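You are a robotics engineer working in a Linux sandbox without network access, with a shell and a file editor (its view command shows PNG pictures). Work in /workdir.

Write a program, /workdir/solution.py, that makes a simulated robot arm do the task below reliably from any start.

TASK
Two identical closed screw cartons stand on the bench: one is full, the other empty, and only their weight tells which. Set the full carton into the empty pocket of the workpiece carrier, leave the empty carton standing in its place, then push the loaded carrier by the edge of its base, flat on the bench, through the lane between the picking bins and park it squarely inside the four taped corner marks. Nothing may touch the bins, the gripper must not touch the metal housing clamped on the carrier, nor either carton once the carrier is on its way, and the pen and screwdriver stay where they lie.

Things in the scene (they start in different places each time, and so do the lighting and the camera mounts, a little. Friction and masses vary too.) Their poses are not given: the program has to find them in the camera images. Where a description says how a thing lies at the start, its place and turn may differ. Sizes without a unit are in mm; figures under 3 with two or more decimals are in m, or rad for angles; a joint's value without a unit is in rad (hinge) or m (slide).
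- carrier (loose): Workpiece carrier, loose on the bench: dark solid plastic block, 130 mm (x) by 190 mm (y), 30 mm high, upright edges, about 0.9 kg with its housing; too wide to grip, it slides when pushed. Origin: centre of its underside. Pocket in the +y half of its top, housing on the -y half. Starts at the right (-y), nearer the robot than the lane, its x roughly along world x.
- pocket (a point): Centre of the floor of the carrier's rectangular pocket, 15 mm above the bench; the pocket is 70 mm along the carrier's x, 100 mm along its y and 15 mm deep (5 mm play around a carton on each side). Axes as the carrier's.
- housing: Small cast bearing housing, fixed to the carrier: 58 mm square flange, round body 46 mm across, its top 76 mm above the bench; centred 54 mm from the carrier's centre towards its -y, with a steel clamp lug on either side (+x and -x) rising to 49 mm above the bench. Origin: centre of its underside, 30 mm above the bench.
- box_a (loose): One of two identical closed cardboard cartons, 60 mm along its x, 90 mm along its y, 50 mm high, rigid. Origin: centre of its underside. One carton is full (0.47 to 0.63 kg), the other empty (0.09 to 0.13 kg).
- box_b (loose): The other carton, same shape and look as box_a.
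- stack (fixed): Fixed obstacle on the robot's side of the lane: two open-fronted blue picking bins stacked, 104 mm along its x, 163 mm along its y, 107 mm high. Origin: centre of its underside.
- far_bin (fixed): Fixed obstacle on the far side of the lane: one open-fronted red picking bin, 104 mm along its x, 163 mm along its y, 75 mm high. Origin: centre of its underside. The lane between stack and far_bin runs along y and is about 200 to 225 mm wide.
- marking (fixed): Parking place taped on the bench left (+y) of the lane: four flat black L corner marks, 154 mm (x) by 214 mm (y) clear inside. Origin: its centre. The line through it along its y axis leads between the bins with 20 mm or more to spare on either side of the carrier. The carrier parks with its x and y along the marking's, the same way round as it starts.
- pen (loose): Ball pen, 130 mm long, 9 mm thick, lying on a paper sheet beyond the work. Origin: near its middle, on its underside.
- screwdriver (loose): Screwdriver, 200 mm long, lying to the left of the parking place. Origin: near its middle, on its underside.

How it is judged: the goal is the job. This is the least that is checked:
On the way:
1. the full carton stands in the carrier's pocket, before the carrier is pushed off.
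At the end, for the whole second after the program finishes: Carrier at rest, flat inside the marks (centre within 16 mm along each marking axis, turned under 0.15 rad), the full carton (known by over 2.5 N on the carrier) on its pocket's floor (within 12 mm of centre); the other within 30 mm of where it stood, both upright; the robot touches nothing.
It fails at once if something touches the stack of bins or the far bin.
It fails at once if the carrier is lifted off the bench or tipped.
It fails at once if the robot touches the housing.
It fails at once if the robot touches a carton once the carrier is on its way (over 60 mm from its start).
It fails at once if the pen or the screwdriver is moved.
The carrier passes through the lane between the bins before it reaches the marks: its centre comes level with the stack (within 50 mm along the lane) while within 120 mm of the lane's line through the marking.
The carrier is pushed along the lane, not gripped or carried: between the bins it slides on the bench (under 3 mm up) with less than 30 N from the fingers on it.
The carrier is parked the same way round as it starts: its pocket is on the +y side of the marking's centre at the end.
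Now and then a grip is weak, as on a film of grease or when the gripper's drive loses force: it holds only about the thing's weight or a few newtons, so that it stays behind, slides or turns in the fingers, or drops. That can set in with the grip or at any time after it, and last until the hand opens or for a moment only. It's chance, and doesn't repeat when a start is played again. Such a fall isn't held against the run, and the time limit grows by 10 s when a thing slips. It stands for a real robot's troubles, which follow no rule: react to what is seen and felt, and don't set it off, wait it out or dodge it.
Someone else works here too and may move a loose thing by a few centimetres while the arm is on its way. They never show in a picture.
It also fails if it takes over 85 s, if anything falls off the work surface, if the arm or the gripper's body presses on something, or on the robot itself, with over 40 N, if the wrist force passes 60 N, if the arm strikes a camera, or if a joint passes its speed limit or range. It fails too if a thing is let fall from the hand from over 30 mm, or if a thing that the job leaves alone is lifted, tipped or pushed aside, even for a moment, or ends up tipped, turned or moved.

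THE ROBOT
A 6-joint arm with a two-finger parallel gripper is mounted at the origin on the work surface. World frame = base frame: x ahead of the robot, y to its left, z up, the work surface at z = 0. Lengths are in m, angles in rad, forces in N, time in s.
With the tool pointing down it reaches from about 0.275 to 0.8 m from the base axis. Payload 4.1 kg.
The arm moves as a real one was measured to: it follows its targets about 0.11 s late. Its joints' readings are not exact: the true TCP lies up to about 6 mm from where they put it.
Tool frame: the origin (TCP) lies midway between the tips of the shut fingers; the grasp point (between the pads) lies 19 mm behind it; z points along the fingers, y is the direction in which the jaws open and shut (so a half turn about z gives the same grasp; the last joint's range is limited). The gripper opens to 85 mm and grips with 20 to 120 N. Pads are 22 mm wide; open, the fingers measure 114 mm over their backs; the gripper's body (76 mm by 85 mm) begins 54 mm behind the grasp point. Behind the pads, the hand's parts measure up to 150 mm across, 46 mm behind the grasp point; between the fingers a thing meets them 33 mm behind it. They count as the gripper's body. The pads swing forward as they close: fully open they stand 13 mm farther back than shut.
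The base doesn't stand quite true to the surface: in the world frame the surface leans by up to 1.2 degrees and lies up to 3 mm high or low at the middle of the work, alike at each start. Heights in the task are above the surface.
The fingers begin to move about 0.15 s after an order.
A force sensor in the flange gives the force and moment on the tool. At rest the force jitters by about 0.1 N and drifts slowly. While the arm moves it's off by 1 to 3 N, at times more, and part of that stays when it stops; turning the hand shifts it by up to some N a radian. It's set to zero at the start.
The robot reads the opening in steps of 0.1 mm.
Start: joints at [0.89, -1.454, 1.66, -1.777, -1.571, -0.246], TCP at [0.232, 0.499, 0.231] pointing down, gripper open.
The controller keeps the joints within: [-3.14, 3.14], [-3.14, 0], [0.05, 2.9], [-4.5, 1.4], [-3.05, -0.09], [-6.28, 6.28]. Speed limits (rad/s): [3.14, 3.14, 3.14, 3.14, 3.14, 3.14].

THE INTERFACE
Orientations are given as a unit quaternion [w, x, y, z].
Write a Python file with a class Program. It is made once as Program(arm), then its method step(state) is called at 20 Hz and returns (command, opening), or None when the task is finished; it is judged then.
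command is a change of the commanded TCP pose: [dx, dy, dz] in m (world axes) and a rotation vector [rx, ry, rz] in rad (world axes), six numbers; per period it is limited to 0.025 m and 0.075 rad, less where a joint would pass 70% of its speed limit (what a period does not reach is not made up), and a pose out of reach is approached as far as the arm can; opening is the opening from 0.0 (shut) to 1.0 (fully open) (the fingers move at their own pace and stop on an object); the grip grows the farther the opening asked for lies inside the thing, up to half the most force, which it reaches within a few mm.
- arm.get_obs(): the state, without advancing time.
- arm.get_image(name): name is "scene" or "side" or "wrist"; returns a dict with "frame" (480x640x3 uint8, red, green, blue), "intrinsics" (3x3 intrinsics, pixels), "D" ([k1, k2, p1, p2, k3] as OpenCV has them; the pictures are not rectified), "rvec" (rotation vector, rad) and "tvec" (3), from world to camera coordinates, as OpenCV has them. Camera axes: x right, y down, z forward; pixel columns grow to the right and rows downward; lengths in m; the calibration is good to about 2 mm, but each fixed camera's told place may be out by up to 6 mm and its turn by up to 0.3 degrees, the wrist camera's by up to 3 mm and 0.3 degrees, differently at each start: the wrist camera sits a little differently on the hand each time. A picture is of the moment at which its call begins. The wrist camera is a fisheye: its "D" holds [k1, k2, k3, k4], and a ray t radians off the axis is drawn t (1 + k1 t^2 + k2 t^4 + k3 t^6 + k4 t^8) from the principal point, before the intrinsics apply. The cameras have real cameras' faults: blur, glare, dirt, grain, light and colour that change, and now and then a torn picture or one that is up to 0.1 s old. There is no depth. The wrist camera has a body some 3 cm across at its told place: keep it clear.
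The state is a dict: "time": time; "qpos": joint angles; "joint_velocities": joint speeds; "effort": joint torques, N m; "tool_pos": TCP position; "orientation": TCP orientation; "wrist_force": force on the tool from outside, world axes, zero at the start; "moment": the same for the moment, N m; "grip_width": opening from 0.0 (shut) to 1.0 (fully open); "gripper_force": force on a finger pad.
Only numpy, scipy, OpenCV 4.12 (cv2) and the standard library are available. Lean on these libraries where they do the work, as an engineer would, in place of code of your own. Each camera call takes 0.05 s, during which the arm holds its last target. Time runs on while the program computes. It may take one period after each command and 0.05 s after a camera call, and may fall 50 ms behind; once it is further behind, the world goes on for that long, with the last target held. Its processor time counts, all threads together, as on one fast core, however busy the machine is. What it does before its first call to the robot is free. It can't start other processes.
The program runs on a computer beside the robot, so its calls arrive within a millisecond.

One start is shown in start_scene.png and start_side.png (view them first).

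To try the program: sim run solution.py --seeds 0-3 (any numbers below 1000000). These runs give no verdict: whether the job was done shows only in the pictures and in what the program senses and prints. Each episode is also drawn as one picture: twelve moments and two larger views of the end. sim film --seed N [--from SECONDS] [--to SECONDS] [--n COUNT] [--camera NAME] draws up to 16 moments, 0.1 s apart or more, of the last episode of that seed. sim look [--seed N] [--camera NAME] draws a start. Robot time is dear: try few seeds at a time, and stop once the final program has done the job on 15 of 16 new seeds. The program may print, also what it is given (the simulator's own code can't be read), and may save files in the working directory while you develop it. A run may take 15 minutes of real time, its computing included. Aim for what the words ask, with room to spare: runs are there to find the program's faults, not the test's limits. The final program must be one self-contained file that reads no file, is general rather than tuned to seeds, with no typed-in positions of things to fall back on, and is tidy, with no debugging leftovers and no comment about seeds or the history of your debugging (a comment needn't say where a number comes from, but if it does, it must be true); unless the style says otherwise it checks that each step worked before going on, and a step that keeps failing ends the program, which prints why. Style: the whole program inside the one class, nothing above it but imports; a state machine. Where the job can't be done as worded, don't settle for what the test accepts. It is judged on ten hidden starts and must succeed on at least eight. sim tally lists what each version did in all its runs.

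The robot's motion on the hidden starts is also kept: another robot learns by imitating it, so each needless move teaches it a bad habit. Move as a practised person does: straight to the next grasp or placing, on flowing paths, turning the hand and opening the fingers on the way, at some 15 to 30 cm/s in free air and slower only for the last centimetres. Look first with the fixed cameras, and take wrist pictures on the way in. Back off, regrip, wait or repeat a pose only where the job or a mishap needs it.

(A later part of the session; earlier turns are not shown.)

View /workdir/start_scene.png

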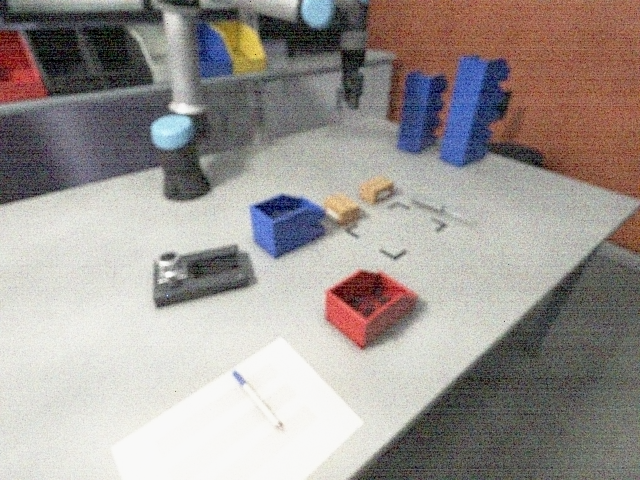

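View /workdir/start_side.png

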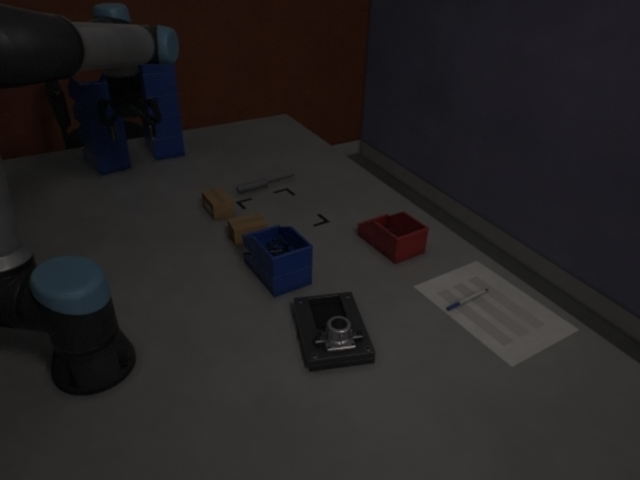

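```bash
cd /workdir; sed -i 's/np.maximum(-change\[..., 0\], 0)/np.maximum(change[..., 0], 0)/' src/vision.py
cat > src/head.py <<'E'
from collections import Counter, deque
from itertools import pairwise, product
from types import SimpleNamespace

import cv2
import numpy as np
from scipy.spatial.transform import Rotation


class Program:
    """Finds the full carton by weight, sets it into the carrier and pushes the carrier to its parking place.

    A state machine: each state is a generator that yields once per period and returns the next state.

        survey -> reach -> weigh -> carry -> insert -> line_up -> push -> inspect
        weigh -> put_back -> reach        the carton was the empty one
        push -> line_up                   a side push has brought the carrier before the lane
        recover -> reach                  a carton slipped or fell

    All poses are in the bench frame. A thing's pose is (x, y, yaw); the hand's is
    (x, y, yaw, z, tilt), with yaw pointing to the wrist camera's side of the hand.
    """

    # The bench plane (slope in x, slope in y, height), as the fingertips feel it and as the fixed cameras see it.
    BENCH_FELT = (0.0262, -0.0046, -0.0071)
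    BENCH_SEEN = (0.021, -0.004, -0.010)

    STROKE = 0.085
    POCKET_Y = 0.037
    POCKET_FLOOR = 0.015
    CARTON, CARRIER, BIN, PEN = (0.045, 0.03), (0.065, 0.095), (0.052, 0.0815), (0.067, 0.012)  # half sizes
    MIN_SCORE = {"stack": 0.15, "far_bin": 0.1, "carrier": 0.2, "carton": 0.08, "marking": 0.08}

    PERIOD = 0.05
    FAST, NEAR, SLOW, PUSH = 0.27, 0.15, 0.06, 0.11  # m/s
    TURN_RATE = 0.95  # rad/s
    SQUEEZE = 0.55  # opening asked for while holding a carton
    PUSH_OPENING = 0.82
    CARRY_HEIGHT = 0.062  # of the carton's underside
    FULL_WEIGHT = 2.9  # N, between an empty carton's weight and a full one's
    MAX_VISITS = {"survey": 3, "reach": 7, "carry": 5, "insert": 5, "recover": 5, "line_up": 7}

    def __init__(self, arm):
        cv2.setNumThreads(1)
        self.arm = arm
        self.models = self.build_models()
        self.bench = self.plane(*self.BENCH_FELT)
        window = np.hanning(16)[1:-1]
        self.window = window / window.sum()

        self.obs = arm.get_obs()
        self.sent = self.hand()
        self.lead = self.unframe(self.sent)
        self.trail = deque([self.lead] * len(self.window), maxlen=len(self.window))
        self.route = deque()
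        self.pace = 2
        self.opening = 1.0
        self.forces = deque(maxlen=4)
        self.last_picture = -np.inf

        self.poses = {}
        self.marking_sightings = []
        self.weights = {}
        self.carton = None  # name of the carton being worked on
        self.grip = None  # its pose in the hand, as the wrist camera sees it
        self.loaded = False
        self.parking_offset = 0.0
        self.visits = Counter(survey=1)
        self.state = "survey"
        self.action = self.survey()
        self.rec = []; self.shots = []  #DBG

    def step(self, state):
        self.obs = state
        self.forces.append(np.array(state["wrist_force"]))
        self.rec.append((self.state, state, self.lead.copy(), self.opening))  #DBG
        while True:
            try:
                next(self.action)
                return self.advance(), self.opening
            except StopIteration as end:
                self.state = end.value
            self.log("->", self.state)  #DBG
            self.visits[self.state] += 1
            if self.visits[self.state] > self.MAX_VISITS.get(self.state, np.inf):
                self.state = self.give_up(f"the step '{self.state}' keeps failing")
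            if self.state is None:
                self.dump()  #DBG
                return None
            self.action = getattr(self, self.state)()

    @staticmethod
    def give_up(reason):
        print(f"Stopped: {reason}.")

    def log(self, *a):  #DBG
        print("%.2f" % self.obs["time"], *[np.round(x, 4).tolist() if isinstance(x, (np.ndarray, float)) else x for x in a])  #DBG
    #DBG
    def dump(self):  #DBG
        import pickle  #DBG
        name = "/workdir/d/r%05d.pkl" % (abs(self.shots[0][2]["tvec"][0]) * 1e7 % 1e5)  #DBG
        pickle.dump(dict(rec=self.rec, shots=self.shots, poses=self.poses), open(name, "wb")); print(name)  #DBG
    #DBG
E
cat > src/motion.py <<'E'
    # -------------------------------------------------------------- motion

    def hand(self):
        """Measured 4x4 pose of the TCP, with z up the hand."""
        T = np.eye(4)
        T[:3, :3] = Rotation.from_quat(self.obs["orientation"], scalar_first=True).as_matrix() * (1, -1, -1)
        T[:3, 3] = self.obs["tool_pos"]
        return np.linalg.inv(self.bench) @ T

    def go(self, *legs):
        """Replace the route by legs of (hand pose, speed)."""
        self.route = deque((np.array(pose, float), speed) for pose, speed in legs)

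    def advance(self):
        """Run the lead point along the route; the command follows its running mean, which rounds every corner."""
        for _ in range(self.pace):
            left = self.PERIOD / 2
            while self.route and left > 0:
                goal, speed = self.route[0]
                way = goal - self.lead
                need = max(np.linalg.norm(way[[0, 1, 3]]) / speed, np.hypot(way[2], way[4]) / self.TURN_RATE)
                self.lead = self.route.popleft()[0] if need <= left else self.lead + way * left / need
                left -= need
            self.trail.append(self.lead)
        self.pace = 2
        target = self.frame(*(self.window @ np.array(self.trail)))
        shift = target[:3, 3] - self.sent[:3, 3]
        turn = Rotation.from_matrix(target[:3, :3] @ self.sent[:3, :3].T).as_rotvec()
        shift *= 0.0249 / max(np.linalg.norm(shift), 0.0249)
        turn *= 0.0749 / max(np.linalg.norm(turn), 0.0749)
        self.sent[:3, 3] += shift
        self.sent[:3, :3] = Rotation.from_rotvec(turn).as_matrix() @ self.sent[:3, :3]
        return np.concatenate([self.bench[:3, :3] @ shift, self.bench[:3, :3] @ turn])

    def halt(self, rise=0.0):
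        """Stop at once where the hand is, or a little above."""
        here = self.unframe(self.hand())
        here[2] = self.lead[2] + self.wrap(here[2] - self.lead[2])
        self.lead = here + (0, 0, 0, rise, 0)
        self.trail.extend([self.lead] * len(self.window))
        self.route.clear()

    def arrived(self, within=0.001):
        return not self.route and np.linalg.norm(self.hand()[:3, 3] - self.lead[[0, 1, 3]]) < within

    def wait(self, periods):
        for _ in range(periods):
            yield

    def settle(self, within=0.001):
        """Finish the route and let the arm catch up."""
        while self.route:
            yield
        for _ in range(15):
            if self.arrived(within):
                break
            yield

    def force(self):
        return np.mean(self.forces, axis=0)

    def beside(self, pose, height):
        """The hand pose at another height."""
        return np.array([*pose[:3], height, pose[4]])

    def nearest_yaw(self, yaw, period=2 * np.pi):
        return self.lead[2] + self.wrap(yaw - self.lead[2], period)

    # ------------------------------------------------------------ watching

    def picture(self, name):
        self.obs = self.arm.get_obs()
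        self.last_picture = self.obs["time"]
        shot = self.arm.get_image(name)
        self.shots.append((name, self.obs, shot, self.state, self.grip, {k: v for k, v in self.poses.items()}))  #DBG
        view = self.make_view(name, shot)
        view.hand = self.hand()
        view.solids = self.hand_solids(view.hand, self.obs["grip_width"])
        return view

    def tick(self, interval=0.0):
        """Let a period pass; gives a wrist picture once the interval since the last is over, else None.

        A picture holds the arm for a period, which the periods before and after it make up."""
        if self.obs["time"] + self.PERIOD < self.last_picture + interval - 0.01:
            yield
            return None
        self.pace = 3
        yield
        self.pace = 3
        return self.picture("wrist")

    def blockers(self, view, *leave_out):
        """Boxes of the known things that may hide others."""
        solids = []
        for name, pose in self.poses.items():
            kind = self.kind(name)
            if name in leave_out or kind not in self.models:
                continue
            if name == self.carton and self.grip is not None:
                solids += self.solids(kind, view.hand @ self.grip)
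            elif name == self.carton and self.loaded:
                solids += self.solids(kind, self.frame(*self.pocket(), self.POCKET_FLOOR))
            elif np.linalg.norm(pose[:2] - view.eye[:2]) < 0.35 or not view.fisheye:
                solids += self.solids(kind, self.frame(*pose))
        return solids

    @staticmethod
    def kind(name):
        return "carton" if name.startswith("box") else name

    def other_carton(self):
        return "box_b" if self.carton == "box_a" else "box_a"

    def pocket(self):
        """Pose of a carton standing in the pocket."""
        return self.compose(self.poses["carrier"], (0, self.POCKET_Y, np.pi / 2))

    def sight(self, name, view, span=0.05, turn=0.4):
        """Pose of a thing in a wrist picture, sought around where it was last known; None if not clearly seen."""
        kind, pose, solids = self.kind(name), self.poses[name], self.blockers(view, name)
        if span:
            yaws = pose[2] + np.arange(-turn, turn + 0.01, 0.1 if turn < 1 else 0.16)
            avoid = [self.poses[n] for n in ("box_a", "box_b") if kind == "carton" and n != name]
            score, pose = self.search(kind, [view], pose[:2] - span, pose[:2] + span, yaws, solids, avoid=avoid)
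            if score < (0.3 if kind == "carton" else 0.05):
                self.log("  low score", name, score)  #DBG
                return None
        found = self.fit(kind, view, self.frame(*pose), solids, reach=20 if kind == "marking" else None)
        found = self.fit(kind, view, found.T, solids, free=(0, 1, 2, 5), reach=6) if found.share > 0.4 else found
        if found.share > 0: self.log("  sight", name, self.unframe(found.T)[:4], "share %.2f slack %.5f" % (found.share, found.slack), "z", self.hand()[2, 3])  #DBG
        if found.share < 0.62 or found.slack > 0.0013 or abs(found.T[2, 3]) > 0.01:
            return None
        seen = self.unframe(found.T)[:3]
        seen[2] = pose[2] + self.wrap(seen[2] - pose[2])
        return seen

    def agree(self, a, b, within):
        return a is not None and b is not None and np.linalg.norm((a - b) * (1, 1, 0.06)) < within

    def note_marking(self, view):
        """Refine the marking from a wrist picture; the fixed cameras' error found there also holds for the bins."""
        seen = self.sight("marking", view, span=0)
        if seen is None or not self.agree(seen, self.surveyed["marking"], 0.025):
            return
        self.marking_sightings.append(seen)
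        self.poses["marking"] = np.median([self.surveyed["marking"]] + self.marking_sightings[-6:], axis=0)
        error = (self.poses["marking"] - self.surveyed["marking"]) * (1, 1, 0)
        for name in self.surveyed.keys() - {"marking"}:
            self.poses[name] = self.surveyed[name] + error

    def sight_grip(self, view):
        """Pose of the held carton in the hand, or None; it can have slid or turned between the pads."""
        def attempt(dz, pitch):
            start = view.hand @ self.frame(z=0.02, pitch=pitch) @ self.frame(z=dz - 0.02) @ self.grip
            return self.fit("carton", view, start, free=(0, 1, 2, 4, 5), reach=20)

        found = attempt(0, 0)
        if found.share < 0.7:
            tries = [attempt(dz, pitch) for dz, pitch in product((0, -0.01), (-0.35, -0.15, 0, 0.15, 0.35))]
            found = max(tries, key=lambda f: f.share * (f.slack < 0.002))
        grip = np.linalg.inv(view.hand) @ found.T
        self.log("  grip", self.unframe(grip), "share %.2f slack %.5f" % (found.share, found.slack), "w", self.obs["grip_width"], "F", self.obs["gripper_force"], self.obs["wrist_force"][2])  #DBG
        return grip if found.share > 0.6 and found.slack < 0.002 and abs(grip[1, 3]) < 0.006 else None

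    def holding(self):
        return abs(self.obs["grip_width"] * self.STROKE - 2 * self.CARTON[1]) < 0.004

E
cat > src/plan.py <<'E'
    # ------------------------------------------------------------ planning

    def gap(self, a, half_a, b, half_b):
        """Separation of rectangles with planar poses a and b; negative where they overlap."""
        a, b = np.asarray(a, float), np.asarray(b, float)
        ab, ba = np.abs(self.relative(a, b)), np.abs(self.relative(b, a))
        c, s = np.abs(np.cos(ab[..., 2])), np.abs(np.sin(ab[..., 2]))
        return np.maximum.reduce([ab[..., 0] - half_a[0] - c * half_b[0] - s * half_b[1],
                                  ab[..., 1] - half_a[1] - s * half_b[0] - c * half_b[1],
                                  ba[..., 0] - half_b[0] - c * half_a[0] - s * half_a[1],
                                  ba[..., 1] - half_b[1] - s * half_a[0] - c * half_a[1]])

    def hand_room(self, poses, heights, openings, other):
        """Room that upright hands have from the bins and from the other carton."""
        inner = self.STROKE / 2 * openings
        fingers, knuckles = (0.012, inner + 0.0145), (0.016, inner + 0.033)
        room = self.gap(poses, fingers, self.poses[other], self.CARTON) + 0.004
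        for name, top in (("stack", 0.107), ("far_bin", 0.075)):
            room = np.minimum(room, self.gap(poses, fingers, self.poses[name], self.BIN))
            for front, lower in ((0.03, 0), (0.055, 0.009), (0.0815, 0.022)):  # the sides slope down to the front
                part = self.compose(self.poses[name], (0, (front - self.BIN[1]) / 2, 0))
                beside = self.gap(poses, knuckles, part, (self.BIN[0], (front + self.BIN[1]) / 2))
                room = np.minimum(room, np.maximum(beside, heights + 0.054 - (top - lower)))
        return room

    def plan_grasp(self, name):
        """Grasp the middle of a carton, or higher, off centre and with a narrower opening where room is short."""
        along, height, opening = np.array(list(product((0, -0.008, 0.008, -0.016, 0.016),
                                                       (0.019, 0.024, 0.029, 0.034), (0.96, 0.9, 0.84)))).T
        poses = self.compose(self.poses[name], np.column_stack([along, 0 * along, 0 * along]))
        room = self.hand_room(poses, height, opening, "box_b" if name == "box_a" else "box_a")
        best = np.argmin(4 * np.maximum(0.012 - room, 0) + 0.7 * np.abs(along) + height - 0.04 * opening)
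        return SimpleNamespace(along=along[best], height=height[best], opening=opening[best], room=room[best])

    def parking_room(self, poses):
        """Room between cartons at these poses and the carrier on the last of its way."""
        swept = self.compose(self.poses["marking"], (0, -0.06, 0))
        return self.gap(poses, self.CARTON, swept, (self.CARRIER[0], self.CARRIER[1] + 0.06))

    def carry_path(self, start, goal, radius=0.095):
        """Shortest way from start to goal that goes round the stack through the lane."""
        stack, half = self.poses["stack"], np.array(self.BIN)

        def kept_off(point):
            local = self.relative(stack, np.array([*point, 0]))[:2]
            nearest = np.clip(local, -half, half)
            return nearest + (local - nearest) * max(1, radius / max(np.linalg.norm(local - nearest), 1e-3))

        ahead = [half * (1, side) + radius * np.array([np.cos(a), np.sin(a)])
                 for side, arc in ((1, (np.pi / 2, 0)), (-1, (0, -np.pi / 2))) for a in np.linspace(*arc, 5)]
        path, end = [kept_off(start)], kept_off(goal)
        ahead = [p for p in ahead if min(path[0][1], end[1]) - radius < p[1]] + [end]
        if path[0][1] < -half[1]:
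            ahead = [end]
        elif path[0][1] < half[1] + radius and path[0][0] > half[0]:
            ahead = [p for p in ahead[:-1] if p[1] < path[0][1]] + [end]
        while ahead:
            way = np.array(ahead) - path[-1]
            leftmost = np.argmax(np.arctan2(way[:, 0], -way[:, 1]))
            path.append(ahead[leftmost])
            ahead = ahead[leftmost + 1:]
        return self.compose(stack, np.column_stack([path, np.zeros(len(path))]))[:, :2]

    def pushing_face(self, heading):
        """Half depth of the carrier along a push, the hand's tilt, and the arm of its friction against turning."""
        if heading == np.pi / 2:
            return SimpleNamespace(heading=heading, depth=self.CARRIER[1], tilt=0.44, gyration=0.095)
        return SimpleNamespace(heading=heading, depth=self.CARRIER[0], tilt=0.18, gyration=0.075)

    def slide(self, poses, face, drift, bend, distance):
        """Carrier poses after a push with a steady sideways drift (m/m) and turn (rad/m)."""
        half = bend * distance / 2
        chord = distance * np.sinc(half / np.pi)
        angle = face.heading + half
        return self.compose(poses, np.stack([chord * (np.cos(angle) - drift * np.sin(angle)),
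                                             chord * (np.sin(angle) + drift * np.cos(angle)), 2 * half], -1))

    def steer(self, poses, targets, face, offset):
        """Drift and turn towards the targets, limited to what keeps both fingers on the carrier without slipping."""
        error = self.relative(poses + (0, 0, face.heading), targets + (0, 0, face.heading))
        ahead = np.maximum(error[..., 0], 0.04)
        bend = error[..., 2] / ahead
        drift = np.clip(error[..., 1] / ahead - error[..., 2] / 2, -0.4, 0.4)
        centre = -face.gyration ** 2 * bend - face.depth * drift - offset  # where the push has to act
        excess = centre - np.clip(centre, -0.03, 0.03)
        limited = np.clip(drift + 0.4 * excess / face.depth, -0.4, 0.4)
        return limited, bend + (excess - face.depth * (limited - drift)) / face.gyration ** 2

    def lane_target(self, poses, bias):
        """Poses to steer for: along the lane's middle, entered with a sideways bias, then onto the marking."""
        marking = self.poses["marking"]
        middle = self.relative(marking, (self.poses["stack"] + self.poses["far_bin"]) / 2)
        local = self.relative(marking, poses)
        y = local[..., 1] + 0.06
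        x = (np.interp(y, (middle[1] + 0.04, -0.06), (middle[0], self.parking_offset))
             + bias * np.interp(y, (middle[1] - 0.02, middle[1] + 0.08), (1, 0)))
        yaw = np.clip(3 * (local[..., 0] - x), -0.25, 0.25) * np.interp(y, (middle[1] - 0.1, middle[1]), (1, 0))
        return self.compose(marking, np.stack([x, y, yaw], -1))

    def carrier_room(self, poses):
        """Room between the carrier and the bins and the pen."""
        things = [("stack", self.BIN), ("far_bin", self.BIN), ("pen", self.PEN)]
        return np.minimum.reduce([self.gap(poses, self.CARRIER, self.poses[name], half)
                                  for name, half in things if name in self.poses])

    def plan_push(self, direct_bonus):
        """Pick the next push by playing through side pushes, each followed by the push up the lane.

        Yields between its parts, to spread the work over a few periods."""
        start, marking, rear = self.poses["carrier"], self.poses["marking"], self.pushing_face(np.pi / 2)
        lane_y = self.relative(marking, self.poses["stack"])[1]
        side = self.pushing_face(0.0 if self.relative(marking, start)[0] < 0.03 else np.pi)
        options = product((-0.3, -0.15, 0, 0.15, 0.3), (-0.05, -0.035, -0.018, 0, 0.018, 0.035, 0.05),
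                          np.arange(0.02, 0.31, 0.015))
        drift, centre, length = np.array([(0, 0, 0), *options]).T
        bend = -(side.depth * drift + centre) / side.gyration ** 2
        ends = self.slide(start, side, drift, bend, length)
        local = self.relative(marking, ends)
        useful = ((np.abs(local[:, 0]) < 0.09) & (np.abs(local[:, 2]) < 0.45)) | (length == 0)
        drift, centre, length, bend, ends = (v[useful] for v in (drift, centre, length, bend, ends))
        offset = np.clip(centre, -0.036, 0.036)
        swept = self.slide(start, side, drift, bend, np.linspace(0, 1, 9)[1:, None] * length)
        hands = self.compose(self.compose(swept, (0, 0, side.heading)),
                             np.column_stack([0 * offset - side.depth - 0.03, offset, 0 * offset]))
        hand_room = np.min([self.gap(hands, (0.04, 0.07), self.poses[n], self.BIN) for n in ("stack", "far_bin")], 0)
        side_room = np.where(length > 0, np.minimum(self.carrier_room(swept), hand_room).min(0), 1)
        effort = ((length > 0) * direct_bonus + length + 0.1 * drift ** 2 + 20 * centre ** 2
                  + 0.3 * np.maximum(np.linalg.norm(self.compose(ends, (0, -0.12, 0))[:, :2], axis=1) - 0.72, 0)
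                  + 600 * np.maximum(0.03 - side_room, 0) ** 2)
        best = None
        for bias in (0, -0.012, -0.022) if "pen" in self.poses else (0,):
            yield
            poses, track = ends, []
            for _ in range(int((lane_y + 0.06 - self.relative(marking, start)[1]) / 0.02) + 4):
                moving = self.relative(marking, poses)[:, 1] < lane_y + 0.06
                poses = self.slide(poses, rear, *self.steer(poses, self.lane_target(poses, bias), rear, 0), 0.02 * moving)
                track.append(poses)
            room = self.carrier_room(np.array(track)).min(0)
            misfit = self.relative(self.lane_target(poses, 0), poses)
            cost = (effort + 600 * np.maximum(0.03 - room, 0) ** 2 + 50 * np.maximum(0.008 - room, 0) - 2 * bias
                    + 100 * misfit[:, 0] ** 2 + 4 * misfit[:, 2] ** 2 + 100 * np.maximum(0.008 - side_room, 0))
            i = np.argmin(cost)
            if best is None or cost[i] < best.cost:
                best = SimpleNamespace(cost=cost[i], face=side if length[i] else rear, drift=drift[i], bend=bend[i],
                                       length=length[i], offset=offset[i], bias=bias,
                                       room=side_room[i] if length[i] else room[i])
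                best.later = room[i]  #DBG
        return best

    def pusher(self, carrier, plan, standoff=0.0):
        """Hand pose with both fingertips at the carrier's edge, or a standoff short of it."""
        tilt, setback = plan.face.tilt, self.tip_setback(self.PUSH_OPENING)
        tip_ahead = 0.011 * np.cos(tilt) - setback * np.sin(tilt)
        height = 0.009 + 0.011 * np.sin(tilt) - setback * np.cos(tilt)
        pose = self.compose(carrier + (0, 0, plan.face.heading), (-plan.face.depth - tip_ahead - standoff, plan.offset, 0))
        return np.array([*pose, height, tilt])

E
cat > src/states.py <<'E'
    # -------------------------------------------------------------- states

    def survey(self):
        """Find everything with the two fixed cameras."""
        views = [self.picture("scene"), self.picture("side")]
        self.poses, solids = {}, []
        for name, low, high, yaws in (
                ("stack", (0.25, -0.25), (0.65, 0.35), np.arange(-0.3, 0.31, 0.075)),
                ("far_bin", (0.55, -0.25), (0.95, 0.35), np.arange(-0.3, 0.31, 0.075)),
                ("carrier", (0.2, -0.5), (0.7, 0.05), np.arange(-0.9, 0.91, 0.09)),
                ("box_a", (0.2, 0.05), (0.7, 0.65), np.arange(0, np.pi, 0.16)),
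                ("box_b", (0.2, 0.05), (0.7, 0.65), np.arange(0, np.pi, 0.16)),
                ("marking", (-0.07, 0.1), (0.07, 0.35), np.arange(-0.12, 0.13, 0.04))):
            if name == "marking":
                lane = (self.poses["stack"] + self.poses["far_bin"]) / 2
                low, high, yaws = lane[:2] + low, lane[:2] + high, lane[2] + yaws
            avoid = [self.poses["box_a"]] if name == "box_b" else []
            pose = self.locate(self.kind(name), views, np.array(low), np.array(high), yaws, solids, avoid)
            if pose is None:
                print(f"The {name} was not found.")
                yield
                return "survey"
            self.poses[name] = pose
            solids += self.solids(self.kind(name), self.frame(*pose))
        pen = self.find_pen(views, solids)
        if pen is not None:
            self.poses["pen"] = pen
        self.surveyed = {name: pose for name, pose in self.poses.items()
                         if name in ("stack", "far_bin", "marking", "pen")}
        self.carton = min(("box_a", "box_b"), key=self.awkwardness)
        self.log({k: np.round(v, 4).tolist() for k, v in self.poses.items()})  #DBG
        self.log("PARK", [round(float(self.parking_room(self.poses[n])), 3) for n in ("box_a", "box_b")], self.carton)  #DBG
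        return "reach"

    def awkwardness(self, name):
        """Rank for weighing first: one in the carrier's way must be handled anyway, a hemmed-in one perhaps not."""
        return (np.linalg.norm(self.poses[name][:2] - self.lead[:2])
                + 50 * min(self.parking_room(self.poses[name]) - 0.008, 0)
                + 30 * max(0.008 - self.plan_grasp(name).room, 0))

    def home_in(self, name, aim, lead_in, heights, turn=0.4):
        """Follow the lead-in, then come down on a pose that depends on where a thing is, watching it on the way.

        aim() gives that pose, and heights are where the descent begins and where it waits until two
        pictures agree. Ends as the hand passes the second, with whether the thing was seen."""
        goal = aim()
        self.go(*lead_in, (self.beside(goal, goal[3] + heights[0]), self.FAST),
                (self.beside(goal, goal[3] + heights[1]), self.NEAR))
        previous, sure, missed = None, False, 0
        while self.route or not sure or np.linalg.norm(self.trail[4][:2] - goal[:2]) > 0.006:
            close = np.linalg.norm(self.hand()[:2, 3] - goal[:2]) < 0.13
            view = yield from self.tick(0.2 if close else 0.35)
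            if self.grip is not None and not self.still_held(view):
                return False
            if view is None:
                continue
            if not close or name != "carrier":
                self.note_marking(view)
            if not close:
                continue
            seen = self.sight(name, view, 0.05 if missed < 3 else 0.08, turn if previous is None or missed else 0.3)
            if seen is None:
                missed += not self.route
                if missed > 5:
                    return False
                continue
            sure = self.agree(seen, previous, 0.003)
            if previous is None or self.agree(seen, previous, 0.008):
                self.poses[name] = seen
            previous = seen
            missed += not self.route and not sure
            if missed > 12:
                return False
            moved, goal = aim() - goal, aim()
            for pose, _ in list(self.route)[-2:]:
                pose += moved
            if not self.route:
                self.go((self.beside(goal, goal[3] + heights[1]), self.NEAR))
        return True

    def reach(self):
        """Bring the open hand down around the carton."""
        name = self.carton
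        yaw = self.poses[name][2]
        placing = self.nearest_yaw(self.pocket()[2])
        yaws = self.nearest_yaw(yaw, np.pi) + np.array([0, -np.pi, np.pi])
        self.poses[name][2] = min(yaws, key=lambda a: abs(a - self.lead[2]) + 0.6 * abs(a - placing))

        def aim():
            self.grasp = self.plan_grasp(name)
            return np.array([*self.compose(self.poses[name], (self.grasp.along, 0, 0)), self.grasp.height, 0])

        lead_in = []
        if self.lead[3] < 0.1:
            far = np.linalg.norm(self.poses[name][:2] - self.lead[:2]) > 0.05
            lead_in = [(self.beside(self.lead, 0.09 if far else 0.07), self.FAST)]
        if not (yield from self.home_in(name, aim, lead_in, (0.095, 0.05), turn=np.pi / 2)):
            return "recover"
        goal = aim()
        self.log("grasp", vars(self.grasp))  #DBG
        if self.grasp.room < 0:
            return self.give_up("the hand has no room beside the carton")
        self.opening = self.grasp.opening
        if self.opening < 0.95:
            yield from self.wait(3)
        self.go((self.beside(goal, goal[3] + 0.015), self.NEAR), (goal, self.SLOW))
        unloaded = self.force()
        while not self.arrived(0.003):
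            yield
            if self.forces[-1][2] - unloaded[2] > 10:
                self.halt(0.004)
                return "reach"
        return "weigh"

    def weigh(self):
        """Grip the carton, raise it a little and feel its weight."""
        self.opening = self.SQUEEZE
        yield from self.wait(5)
        tare = self.force()[2]
        for _ in range(12):
            if self.obs["gripper_force"] > 10 and self.holding():
                break
            yield
        self.stand = self.lead.copy()
        self.grip = np.linalg.inv(self.frame(*self.stand)) @ self.frame(*self.poses[self.carton])
        for _ in range(3):
            grip = self.sight_grip((yield from self.tick()))
            if grip is not None:
                break
        if grip is None or not self.holding():
            return "recover"
        self.grip = self.first_grip = grip
        self.camera_lift = grip[2, 3] + self.stand[3]  # how much too high the wrist camera sees things
        self.go((self.beside(self.stand, self.stand[3] + 0.012), self.SLOW))
        yield from self.settle(0.0015)
        if self.carton in self.weights:
            return "carry" if self.weights[self.carton] > self.FULL_WEIGHT else "put_back"
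        yield from self.wait(2)
        view = yield from self.tick()
        self.note_marking(view)
        grip = self.sight_grip(view)
        yield
        weight = tare - self.force()[2]
        self.log("WEIGHT", self.carton, weight)  #DBG
        if not self.holding() or grip is None or self.slip(grip) > 0.005:
            return "recover"
        self.weights[self.carton] = weight
        return "carry" if weight > self.FULL_WEIGHT else "put_back"

    def slip(self, grip):
        """How far the carton's corners have moved in the hand since it was gripped."""
        change = self.unframe(grip) - self.unframe(self.first_grip)
        return np.hypot(change[0], change[3]) + self.CARTON[0] * abs(change[4])

    def still_held(self, view):
        grip = self.sight_grip(view) if view is not None and self.holding() else None
        if grip is not None:
            self.grip = grip
        return self.holding()

    def let_go(self, opening):
        self.opening, self.grip = opening, None
        for _ in range(15):
            yield
            if self.obs["grip_width"] > 0.78:
                break

    def put_back(self):
        """Stand the empty carton down again."""
        self.go((self.beside(self.stand, self.stand[3] + 0.001), self.SLOW))
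        yield from self.settle(0.002)
        yield from self.let_go(self.grasp.opening)
        if self.other_carton() in self.weights:
            return self.give_up("neither carton is heavy enough to be the full one")
        self.carton = self.other_carton()
        return "reach"

    def holding_at(self, pose, height):
        """Hand pose that puts the held carton level at a planar pose and height."""
        hand = self.unframe(self.frame(*pose, height + self.camera_lift) @ np.linalg.inv(self.grip))
        hand[2] = self.nearest_yaw(hand[2])
        return hand

    def carry(self):
        """Take the full carton through the lane, low, to just above the pocket."""
        def aim():
            return self.holding_at(self.pocket(), self.POCKET_FLOOR)

        over = self.holding_at(self.pocket(), self.CARRY_HEIGHT)
        path = self.carry_path(self.lead[:2], over[:2])
        run = np.cumsum(np.linalg.norm(np.diff(path, axis=0, prepend=path[:1]), axis=1))
        yaws = np.interp(run, (0, 0.8 * run[-1] + 1e-6), (self.lead[2], over[2]))
        lead_in = [((*point, yaw, *over[3:]), self.FAST) for point, yaw in zip(path[:-1], yaws)]
        rise = self.CARRY_HEIGHT - self.POCKET_FLOOR
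        if not (yield from self.home_in("carrier", aim, lead_in, (rise, rise - 0.018))):
            return "recover"
        return "insert"

    def insert(self):
        """Lower the carton into the pocket until the floor takes its weight, and let go."""
        goal = self.holding_at(self.pocket(), self.POCKET_FLOOR)
        self.go((self.beside(goal, goal[3] + 0.002), 0.04), (self.beside(goal, goal[3] - 0.005), 0.008))
        touched = False
        while not touched and not self.arrived():
            hanging = self.force()[2]
            yield
            touched = self.forces[-1][2] - hanging > 3
            if not self.holding():
                return "recover"
        height = self.hand()[2, 3] - goal[3]
        self.log("touch", touched, height, self.forces[-1])  #DBG
        self.halt(0.0003)
        if height > 0.007:
            self.go((self.beside(self.lead, self.lead[3] + 0.02), self.NEAR))
            yield from self.settle(0.005)
            return "carry"
        yield from self.let_go(0.92)
        self.go((self.beside(self.lead, 0.085), self.FAST))
        self.loaded = True
        return "check_load"

    def check_load(self):
        """On the way up, see that the carton stands on the pocket's floor."""
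        self.plan = yield from self.plan_push(0.15)
        for _ in range(4):
            view = yield from self.tick(0.1)
            if view is None:
                continue
            seat = self.frame(*self.pocket(), self.POCKET_FLOOR + self.camera_lift)
            found = self.fit("carton", view, seat, free=(0, 1, 2, 4, 5), reach=20)
            error = self.unframe(np.linalg.inv(seat) @ found.T)
            self.log("SEAT", error, found.share, found.slack)  #DBG
            if found.share > 0.6 and np.all(np.abs(error) < (0.008, 0.008, 0.15, 0.006, 0.09)):
                self.pushed = False
                return "line_up"
        self.loaded = False
        return "recover"

    def recover(self):
        return self.give_up("recover")
        yield

    def line_up(self):
        """Bring the fingertips down beside the edge to be pushed."""
        self.log("plan", vars(self.plan))  #DBG
        if self.plan.room < 0.003:
            return self.give_up("there is no safe way to push the carrier into the lane")

        def aim():
            return self.pusher(self.poses["carrier"], self.plan, 0.022)

        if self.pushed:
            lead_in, heights = self.way_round(aim()), (0.012, 0.002)
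        else:
            lead_in, heights = list(self.route), (0.075, 0.03)
        start = self.poses["carrier"]
        self.opening = self.PUSH_OPENING if self.pushed else self.opening
        if not (yield from self.home_in("carrier", aim, lead_in, heights)):
            return self.give_up("the carrier can't be seen")
        self.opening = self.PUSH_OPENING
        self.go((aim(), self.NEAR))
        if not self.agree(start, self.poses["carrier"], 0.008):
            self.plan, self.pushed = (yield from self.plan_push(0.15)), True
            return "line_up"
        return "push"

    def way_round(self, goal):
        """Legs that back the hand off one edge of the carrier and swing it round to another."""
        carrier = self.poses["carrier"]
        legs = []
        for share in np.linspace(0, 1, 9)[:-1]:
            yaw = self.lead[2] + share * (goal[2] - self.lead[2])
            heading = yaw - carrier[2]
            extent = self.CARRIER[0] * abs(np.cos(heading)) + self.CARRIER[1] * abs(np.sin(heading))
            axes = np.array([*carrier[:2], yaw])
            sideways = ((1 - share) * self.relative((*carrier[:2], self.lead[2]), self.lead[:3])[1]
                        + share * self.plan.offset)
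            pose = self.compose(axes, (-extent - 0.034, sideways, 0))
            legs.append(((*pose, goal[3] + 0.012, self.lead[4] + share * (goal[4] - self.lead[4])), self.FAST))
        return legs

    def push(self):
        """Push the carrier with both fingertips, steering it by what the wrist camera sees."""
        plan, start = self.plan, self.poses["carrier"]
        in_lane = plan.length == 0
        last = self.pusher(start, plan)
        held = self.relative(last[:3], start)  # the carrier as seen from the hand
        nominal, covered, blind, contact = held, 0.0, 0, last
        self.route.append((last, self.SLOW))
        idle = self.force()
        self.pushed, trouble = True, None
        while not self.arrived(0.002) and not trouble:
            while len(self.route) < 2:
                carrier = self.compose(last[:3], held)
                left = -self.relative(self.poses["marking"], carrier)[1] if in_lane else plan.length - covered
                if left < 0.0005:
                    break
                target = (self.lane_target(carrier, plan.bias) if in_lane
                          else self.slide(start, plan.face, plan.drift, plan.bend, covered + 0.06))
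                stride = min(left, 0.008)
                after = self.slide(carrier, plan.face, *self.steer(carrier, target, plan.face, plan.offset), stride)
                if self.carrier_room(after) < min(0.004, self.carrier_room(carrier)):
                    trouble = "the carrier is running out of room"
                    break
                last = np.array([*self.compose(after, self.relative(held, np.zeros(3))), *last[3:]])
                covered += stride
                self.route.append((last, self.PUSH if covered > 0.012 and left > 0.02 else self.SLOW))
            view = yield from self.tick(0.3)
            if np.linalg.norm(self.force() - idle) > 25:
                self.halt()
                trouble = "the carrier resists"
            hand = self.unframe(self.hand())[:3]
            hand[2] = self.nearest_yaw(hand[2])
            if view is None or self.relative(contact[:3], hand)[0] < 0.004:
                continue
            self.poses["carrier"] = self.compose(hand, held)
            seen = self.sight("carrier", view, 0.03 if blind else 0, 0.2)
            blind = blind + 1 if seen is None else 0
            if seen is not None:
                now = self.relative(hand, seen)
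                held = held + np.clip(now - held, (-0.002, -0.005, -0.04), (0.002, 0.005, 0.04))
                self.poses["carrier"] = seen
                self.log("push", self.relative(self.poses["marking"], seen), "rel", now - nominal, "room", float(self.carrier_room(seen)), self.force() - idle)  #DBG
            if in_lane:
                self.note_marking(view)
            if blind > 3 or np.any(np.abs(held - nominal) > (0.015, 0.022, 0.16)):
                trouble = "the carrier has strayed from the fingers"
        if trouble:
            print(f"Lining up again: {trouble}.")
            self.route.clear()
        self.poses["carrier"] = self.compose(self.lead[:3], held)
        if in_lane and not trouble:
            return "inspect"
        self.go(((*self.compose(self.lead[:3], (-0.022, 0, 0)), self.lead[3] + 0.008, self.lead[4]), self.NEAR))
        self.plan = yield from self.plan_push(0.3)
        return "line_up"

    def inspect(self):
        """Draw the hand back and up, and see that the carrier stands inside the marks."""
        back = self.compose(self.lead[:3], (-0.015, 0, 0))
        self.go(((*back, self.lead[3] + 0.005, self.lead[4]), self.NEAR), ((*back, 0.09, self.lead[4]), self.FAST))
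        yield from self.settle(0.003)
        for _ in range(3):
            view = yield from self.tick()
            carrier, marking = self.sight("carrier", view, 0.02, 0.1), self.sight("marking", view, span=0)
            if carrier is not None:
                break
        else:
            return self.give_up("the parked carrier can't be seen")
        self.poses["carrier"] = carrier
        error = self.relative(self.poses["marking"] if marking is None else marking, carrier)
        print(f"Parked {1000 * error[0]:.0f} mm across, {1000 * error[1]:.0f} mm along and {error[2]:.2f} rad off the marks.")
        self.picture("scene"); self.picture("side")  #DBG
        return None

E
cat > build.sh <<'E'
cat src/head.py src/states.py src/plan.py src/motion.py src/vision.py > dev.py
grep -v '#DBG' dev.py > solution.py
E
sh build.sh
cat > tp.py <<'E'
import pickle,numpy as np,time,cv2
from dev import Program
np.set_printoptions(precision=3,suppress=True,linewidth=160)
L=pickle.load(open('d/layouts.pk','rb'))
def run(g):
    try:
        while True: next(g)
    except StopIteration as e: return e.value
ims=[]
for i,o in enumerate(L):
    P=Program.__new__(Program);P.poses=dict(o);P.poses['box_a']=o['a'];P.poses['box_b']=o['b'];P.parking_offset=0
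    img=np.full((400,200,3),255,np.uint8)
    def rect(q,h,c): cv2.polylines(img,[np.int32((P.compose(q,[(h[0]*a,h[1]*b,0) for a,b in((1,1),(1,-1),(-1,-1),(-1,1))])[:,:2]-(.27,.5))*(370,-370))],True,c)
    t=time.process_time();p=run(P.plan_push(.15));t=time.process_time()-t
    q=o['carrier'];s=f'{i} {P.relative(o["marking"],q)} {t*1e3:.0f}ms '
    for k,h in(('stack',P.BIN),('far_bin',P.BIN),('pen',P.PEN),('a',P.CARTON),('b',P.CARTON)): rect(o[k],h,(0,0,255))
    rect(q,P.CARRIER,(0,0,0))
    path=P.carry_path(o['a'][:2],P.pocket()[:2]);cv2.polylines(img,[np.int32((path-(.27,.5))*(370,-370))],False,(255,0,255))
    n=0
    while p.length and n<3:
        s+=f'side L{p.length:.3f} t{p.drift:.2f} k{p.bend:.1f} off{p.offset:.3f} room {p.room:.3f}/{p.later:.3f} | ';n+=1
        q=P.slide(q,p.face,p.drift,p.bend,p.length);rect(q,P.CARRIER,(255,0,0));P.poses['carrier']=q;p=run(P.plan_push(.3))
    j=0
    while P.relative(o['marking'],q)[1]<0:
        q=P.slide(q,p.face,*P.steer(q,P.lane_target(q,p.bias),p.face,0),.004);j+=1
        if j%25==0: rect(q,P.CARRIER,(0,180,0))
    print(s,f'rear bias {p.bias} room {p.room:.3f}',P.relative(o['marking'],q),[(round(g.room*1e3),float(g.along),float(g.height),float(g.opening)) for g in map(P.plan_grasp,('box_a','box_b')) if g.room<.012 or g.height>.02])
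    cv2.putText(img,str(i),(0,12),0,.4,(0,0,0));ims.append(img)
cv2.imwrite('pics/w.png',np.vstack([np.hstack(ims[j*10:j*10+10]) for j in range(5)]))
E
OMP_NUM_THREADS=1 python3 tp.py
```

View /workdir/pics/w.png

```text
0 [ 0.036 -0.469  0.278] 11ms  rear bias 0 room 0.032 [0.001 0.001 0.   ] []
1 [-0.178 -0.513  0.022] 10ms side L0.095 t0.30 k-3.5 off0.000 room 0.062/0.024 |  rear bias -0.012 room 0.024 [-0.     0.003 -0.   ] []
2 [-0.22  -0.504 -0.16 ] 9ms side L0.140 t0.00 k-0.0 off0.000 room 0.070/0.023 |  rear bias -0.012 room 0.023 [-0.     0.004 -0.   ] []
3 [-0.119 -0.539 -0.154] 12ms side L0.035 t0.30 k-6.7 off0.018 room 0.061/0.032 |  rear bias 0 room 0.032 [ 0.001  0.002 -0.   ] []
4 [-0.031 -0.442  0.367] 9ms side L0.035 t0.30 k-6.7 off0.018 room 0.020/0.023 |  rear bias -0.012 room 0.023 [-0.  0.  0.] []
5 [-0.038 -0.552  0.563] 10ms side L0.065 t0.15 k-4.9 off0.018 room 0.057/0.029 |  rear bias 0 room 0.029 [0.    0.001 0.   ] []
6 [-0.165 -0.599  0.055] 12ms side L0.080 t0.00 k-3.2 off0.018 room 0.151/0.043 |  rear bias 0 room 0.043 [ 0.001  0.002 -0.   ] []
7 [-0.073 -0.723 -0.278] 18ms  rear bias 0 room 0.035 [ 0.     0.001 -0.   ] [(3, 0.0, 0.034, 0.9)]
8 [-0.087 -0.467 -0.127] 11ms side L0.050 t0.15 k-1.7 off0.000 room 0.032/0.031 |  rear bias 0 room 0.031 [ 0.     0.002 -0.   ] [(3, 0.0, 0.034, 0.96)]
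9 [-0.145 -0.55  -0.077] 11ms side L0.065 t0.15 k-4.9 off0.018 room 0.079/0.035 |  rear bias 0 room 0.035 [ 0.001  0.003 -0.   ] []
10 [-0.191 -0.573 -0.006] 11ms side L0.110 t0.15 k-1.7 off0.000 room 0.121/0.039 |  rear bias 0 room 0.039 [ 0.     0.002 -0.   ] []
11 [-0.11  -0.536 -0.193] 14ms side L0.020 t0.15 k-4.9 off0.018 room 0.098/0.031 |  rear bias 0 room 0.031 [ 0.     0.002 -0.   ] []
12 [-0.098 -0.492 -0.387] 13ms side L0.065 t-0.30 k12.4 off-0.036 room 0.013/-0.016 |  rear bias 0 room -0.016 [-0.     0.001  0.001] []
13 [-0.045 -0.444  0.352] 9ms side L0.050 t0.00 k-3.2 off0.018 room 0.028/0.035 |  rear bias 0 room 0.035 [-0.     0.001  0.   ] []
14 [-0.132 -0.451  0.284] 10ms side L0.110 t0.00 k-3.2 off0.018 room 0.028/0.024 |  rear bias 0 room 0.024 [ 0.001  0.003 -0.   ] []
15 [-0.072 -0.504 -0.626] 10ms  rear bias 0 room 0.029 [-0.     0.002 -0.   ] []
16 [ 0.003 -0.679 -0.193] 14ms  rear bias 0 room 0.038 [ 0.001  0.004 -0.   ] []
17 [-0.155 -0.487  0.35 ] 10ms side L0.125 t0.00 k-3.2 off0.018 room 0.038/0.028 |  rear bias 0 room 0.028 [-0.     0.002 -0.   ] [(4, 0.016, 0.019, 0.84)]
18 [-0.062 -0.539  0.088] 13ms side L0.020 t0.30 k-6.7 off0.018 room 0.107/0.029 |  rear bias 0 room 0.029 [ 0.     0.002 -0.   ] [(3, 0.0, 0.034, 0.96)]
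19 [-0.048 -0.581 -0.113] 13ms  rear bias -0.012 room 0.015 [-0.  0. -0.] []
20 [-0.102 -0.47   0.246] 11ms side L0.110 t0.00 k-3.2 off0.018 room 0.032/0.039 |  rear bias 0 room 0.039 [ 0.001  0.001 -0.   ] []
21 [-0.218 -0.595 -0.469] 11ms side L0.140 t0.15 k1.5 off-0.018 room 0.152/0.038 |  rear bias 0 room 0.038 [ 0.001  0.    -0.   ] []
22 [-0.221 -0.504  0.11 ] 10ms side L0.140 t0.15 k-1.7 off0.000 room 0.061/0.022 |  rear bias -0.012 room 0.022 [-0.001  0.003 -0.   ] []
23 [-0.172 -0.515  0.031] 9ms side L0.095 t0.15 k-4.9 off0.018 room 0.039/0.027 |  rear bias 0 room 0.027 [ 0.001  0.002 -0.   ] []
24 [-0.04  -0.744 -0.427] 17ms  rear bias 0 room 0.025 [-0.     0.003 -0.   ] []
25 [-0.01  -0.434  0.404] 9ms side L0.035 t0.15 k-1.7 off0.000 room 0.046/0.028 |  rear bias 0 room 0.028 [0.    0.002 0.   ] []
26 [-0.036 -0.437  0.276] 10ms side L0.035 t0.30 k-6.7 off0.018 room 0.027/0.026 |  rear bias 0 room 0.026 [ 0.001  0.003 -0.   ] []
27 [-0.03  -0.425 -0.509] 8ms  rear bias 0 room 0.022 [ 0.     0.004 -0.   ] []
28 [-0.17  -0.632 -0.032] 13ms side L0.080 t0.15 k-1.7 off0.000 room 0.125/0.034 |  rear bias 0 room 0.034 [ 0.001  0.003 -0.   ] [(12, 0.0, 0.019, 0.9)]
29 [-0.021 -0.514  0.316] 11ms side L0.035 t0.15 k-4.9 off0.018 room 0.040/0.029 |  rear bias 0 room 0.029 [0.001 0.004 0.   ] []
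30 [-0.177 -0.562 -0.249] 12ms  rear bias 0 room 0.021 [-0.002  0.001 -0.   ] [(8, 0.016, 0.019, 0.84)]
31 [-0.147 -0.461 -0.072] 10ms side L0.080 t-0.30 k-2.8 off0.035 room 0.038/0.027 |  rear bias 0 room 0.027 [ 0.001  0.002 -0.   ] []
32 [-0.185 -0.505  0.308] 10ms side L0.110 t0.15 k-4.9 off0.018 room 0.047/0.031 |  rear bias 0 room 0.031 [-0.001  0.    -0.   ] []
33 [-0.131 -0.62  -0.086] 14ms side L0.050 t0.00 k-0.0 off0.000 room 0.171/0.032 |  rear bias 0 room 0.032 [ 0.001  0.    -0.   ] []
34 [-0.051 -0.622  0.383] 13ms side L0.035 t0.15 k-4.9 off0.018 room 0.096/0.029 |  rear bias 0 room 0.029 [0.    0.003 0.   ] []
35 [-0.222 -0.517  0.171] 9ms side L0.155 t0.00 k-3.2 off0.018 room 0.071/0.027 |  rear bias -0.012 room 0.027 [ 0.  0. -0.] []
36 [-0.235 -0.561 -0.353] 10ms side L0.140 t0.30 k-0.3 off-0.018 room 0.100/0.033 |  rear bias 0 room 0.033 [ 0.001  0.001 -0.   ] []
37 [-0.036 -0.704  0.323] 18ms  rear bias 0 room 0.027 [ 0.001  0.002 -0.   ] []
38 [-0.177 -0.503  0.178] 10ms side L0.110 t-0.15 k-4.5 off0.035 room 0.034/0.029 |  rear bias 0 room 0.029 [ 0.     0.001 -0.   ] []
39 [-0.18  -0.503 -0.338] 11ms side L0.110 t0.00 k-0.0 off0.000 room 0.078/0.037 |  rear bias 0 room 0.037 [ 0.     0.002 -0.   ] []
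40 [-0.094 -0.563  0.194] 15ms side L0.050 t0.15 k-4.9 off0.018 room 0.116/0.036 |  rear bias 0 room 0.036 [ 0.     0.001 -0.   ] [(3, 0.0, 0.034, 0.96)]
41 [-0.16  -0.449 -0.232] 9ms side L0.095 t-0.15 k-1.5 off0.018 room 0.031/0.032 |  rear bias 0 room 0.032 [ 0.001  0.    -0.   ] []
42 [-0.036 -0.274 -0.249] 7ms  rear bias 0 room 0.034 [-0.001  0.004 -0.002] []
43 [-0.25  -0.657 -0.708] 12ms  rear bias 0 room 0.035 [ 0.     0.002 -0.   ] []
44 [-0.122 -0.505  0.052] 12ms side L0.065 t0.15 k-4.9 off0.018 room 0.047/0.015 |  rear bias -0.022 room 0.015 [ 0.001  0.001 -0.   ] []
45 [-0.297 -0.622 -0.127] 10ms side L0.230 t-0.15 k1.7 off0.000 room 0.060/0.013 |  rear bias 0 room 0.013 [ 0.     0.002 -0.   ] []
46 [-0.057 -0.61  -0.042] 16ms  rear bias 0 room 0.041 [ 0.001  0.003 -0.   ] []
47 [-0.193 -0.485 -0.565] 9ms side L0.110 t0.15 k1.5 off-0.018 room 0.052/0.027 |  rear bias 0 room 0.027 [ 0.001  0.002 -0.   ] []
48 [-0.188 -0.486  0.161] 9ms side L0.155 t0.00 k-3.2 off0.018 room 0.035/0.031 |  rear bias 0 room 0.031 [ 0.001  0.001 -0.   ] []
49 [-0.009 -0.555  0.372] 11ms side L0.020 t0.00 k-3.2 off0.018 room 0.079/0.033 |  rear bias 0 room 0.033 [0.    0.004 0.   ] []
50 [-0.083 -0.75  -0.282] 17ms  rear bias 0 room 0.039 [ 0.001  0.001 -0.   ] []
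51 [-0.238 -0.495  0.008] 9ms side L0.170 t0.15 k-1.7 off0.000 room 0.066/0.030 |  rear bias 0 room 0.030 [ 0.     0.004 -0.   ] []
```

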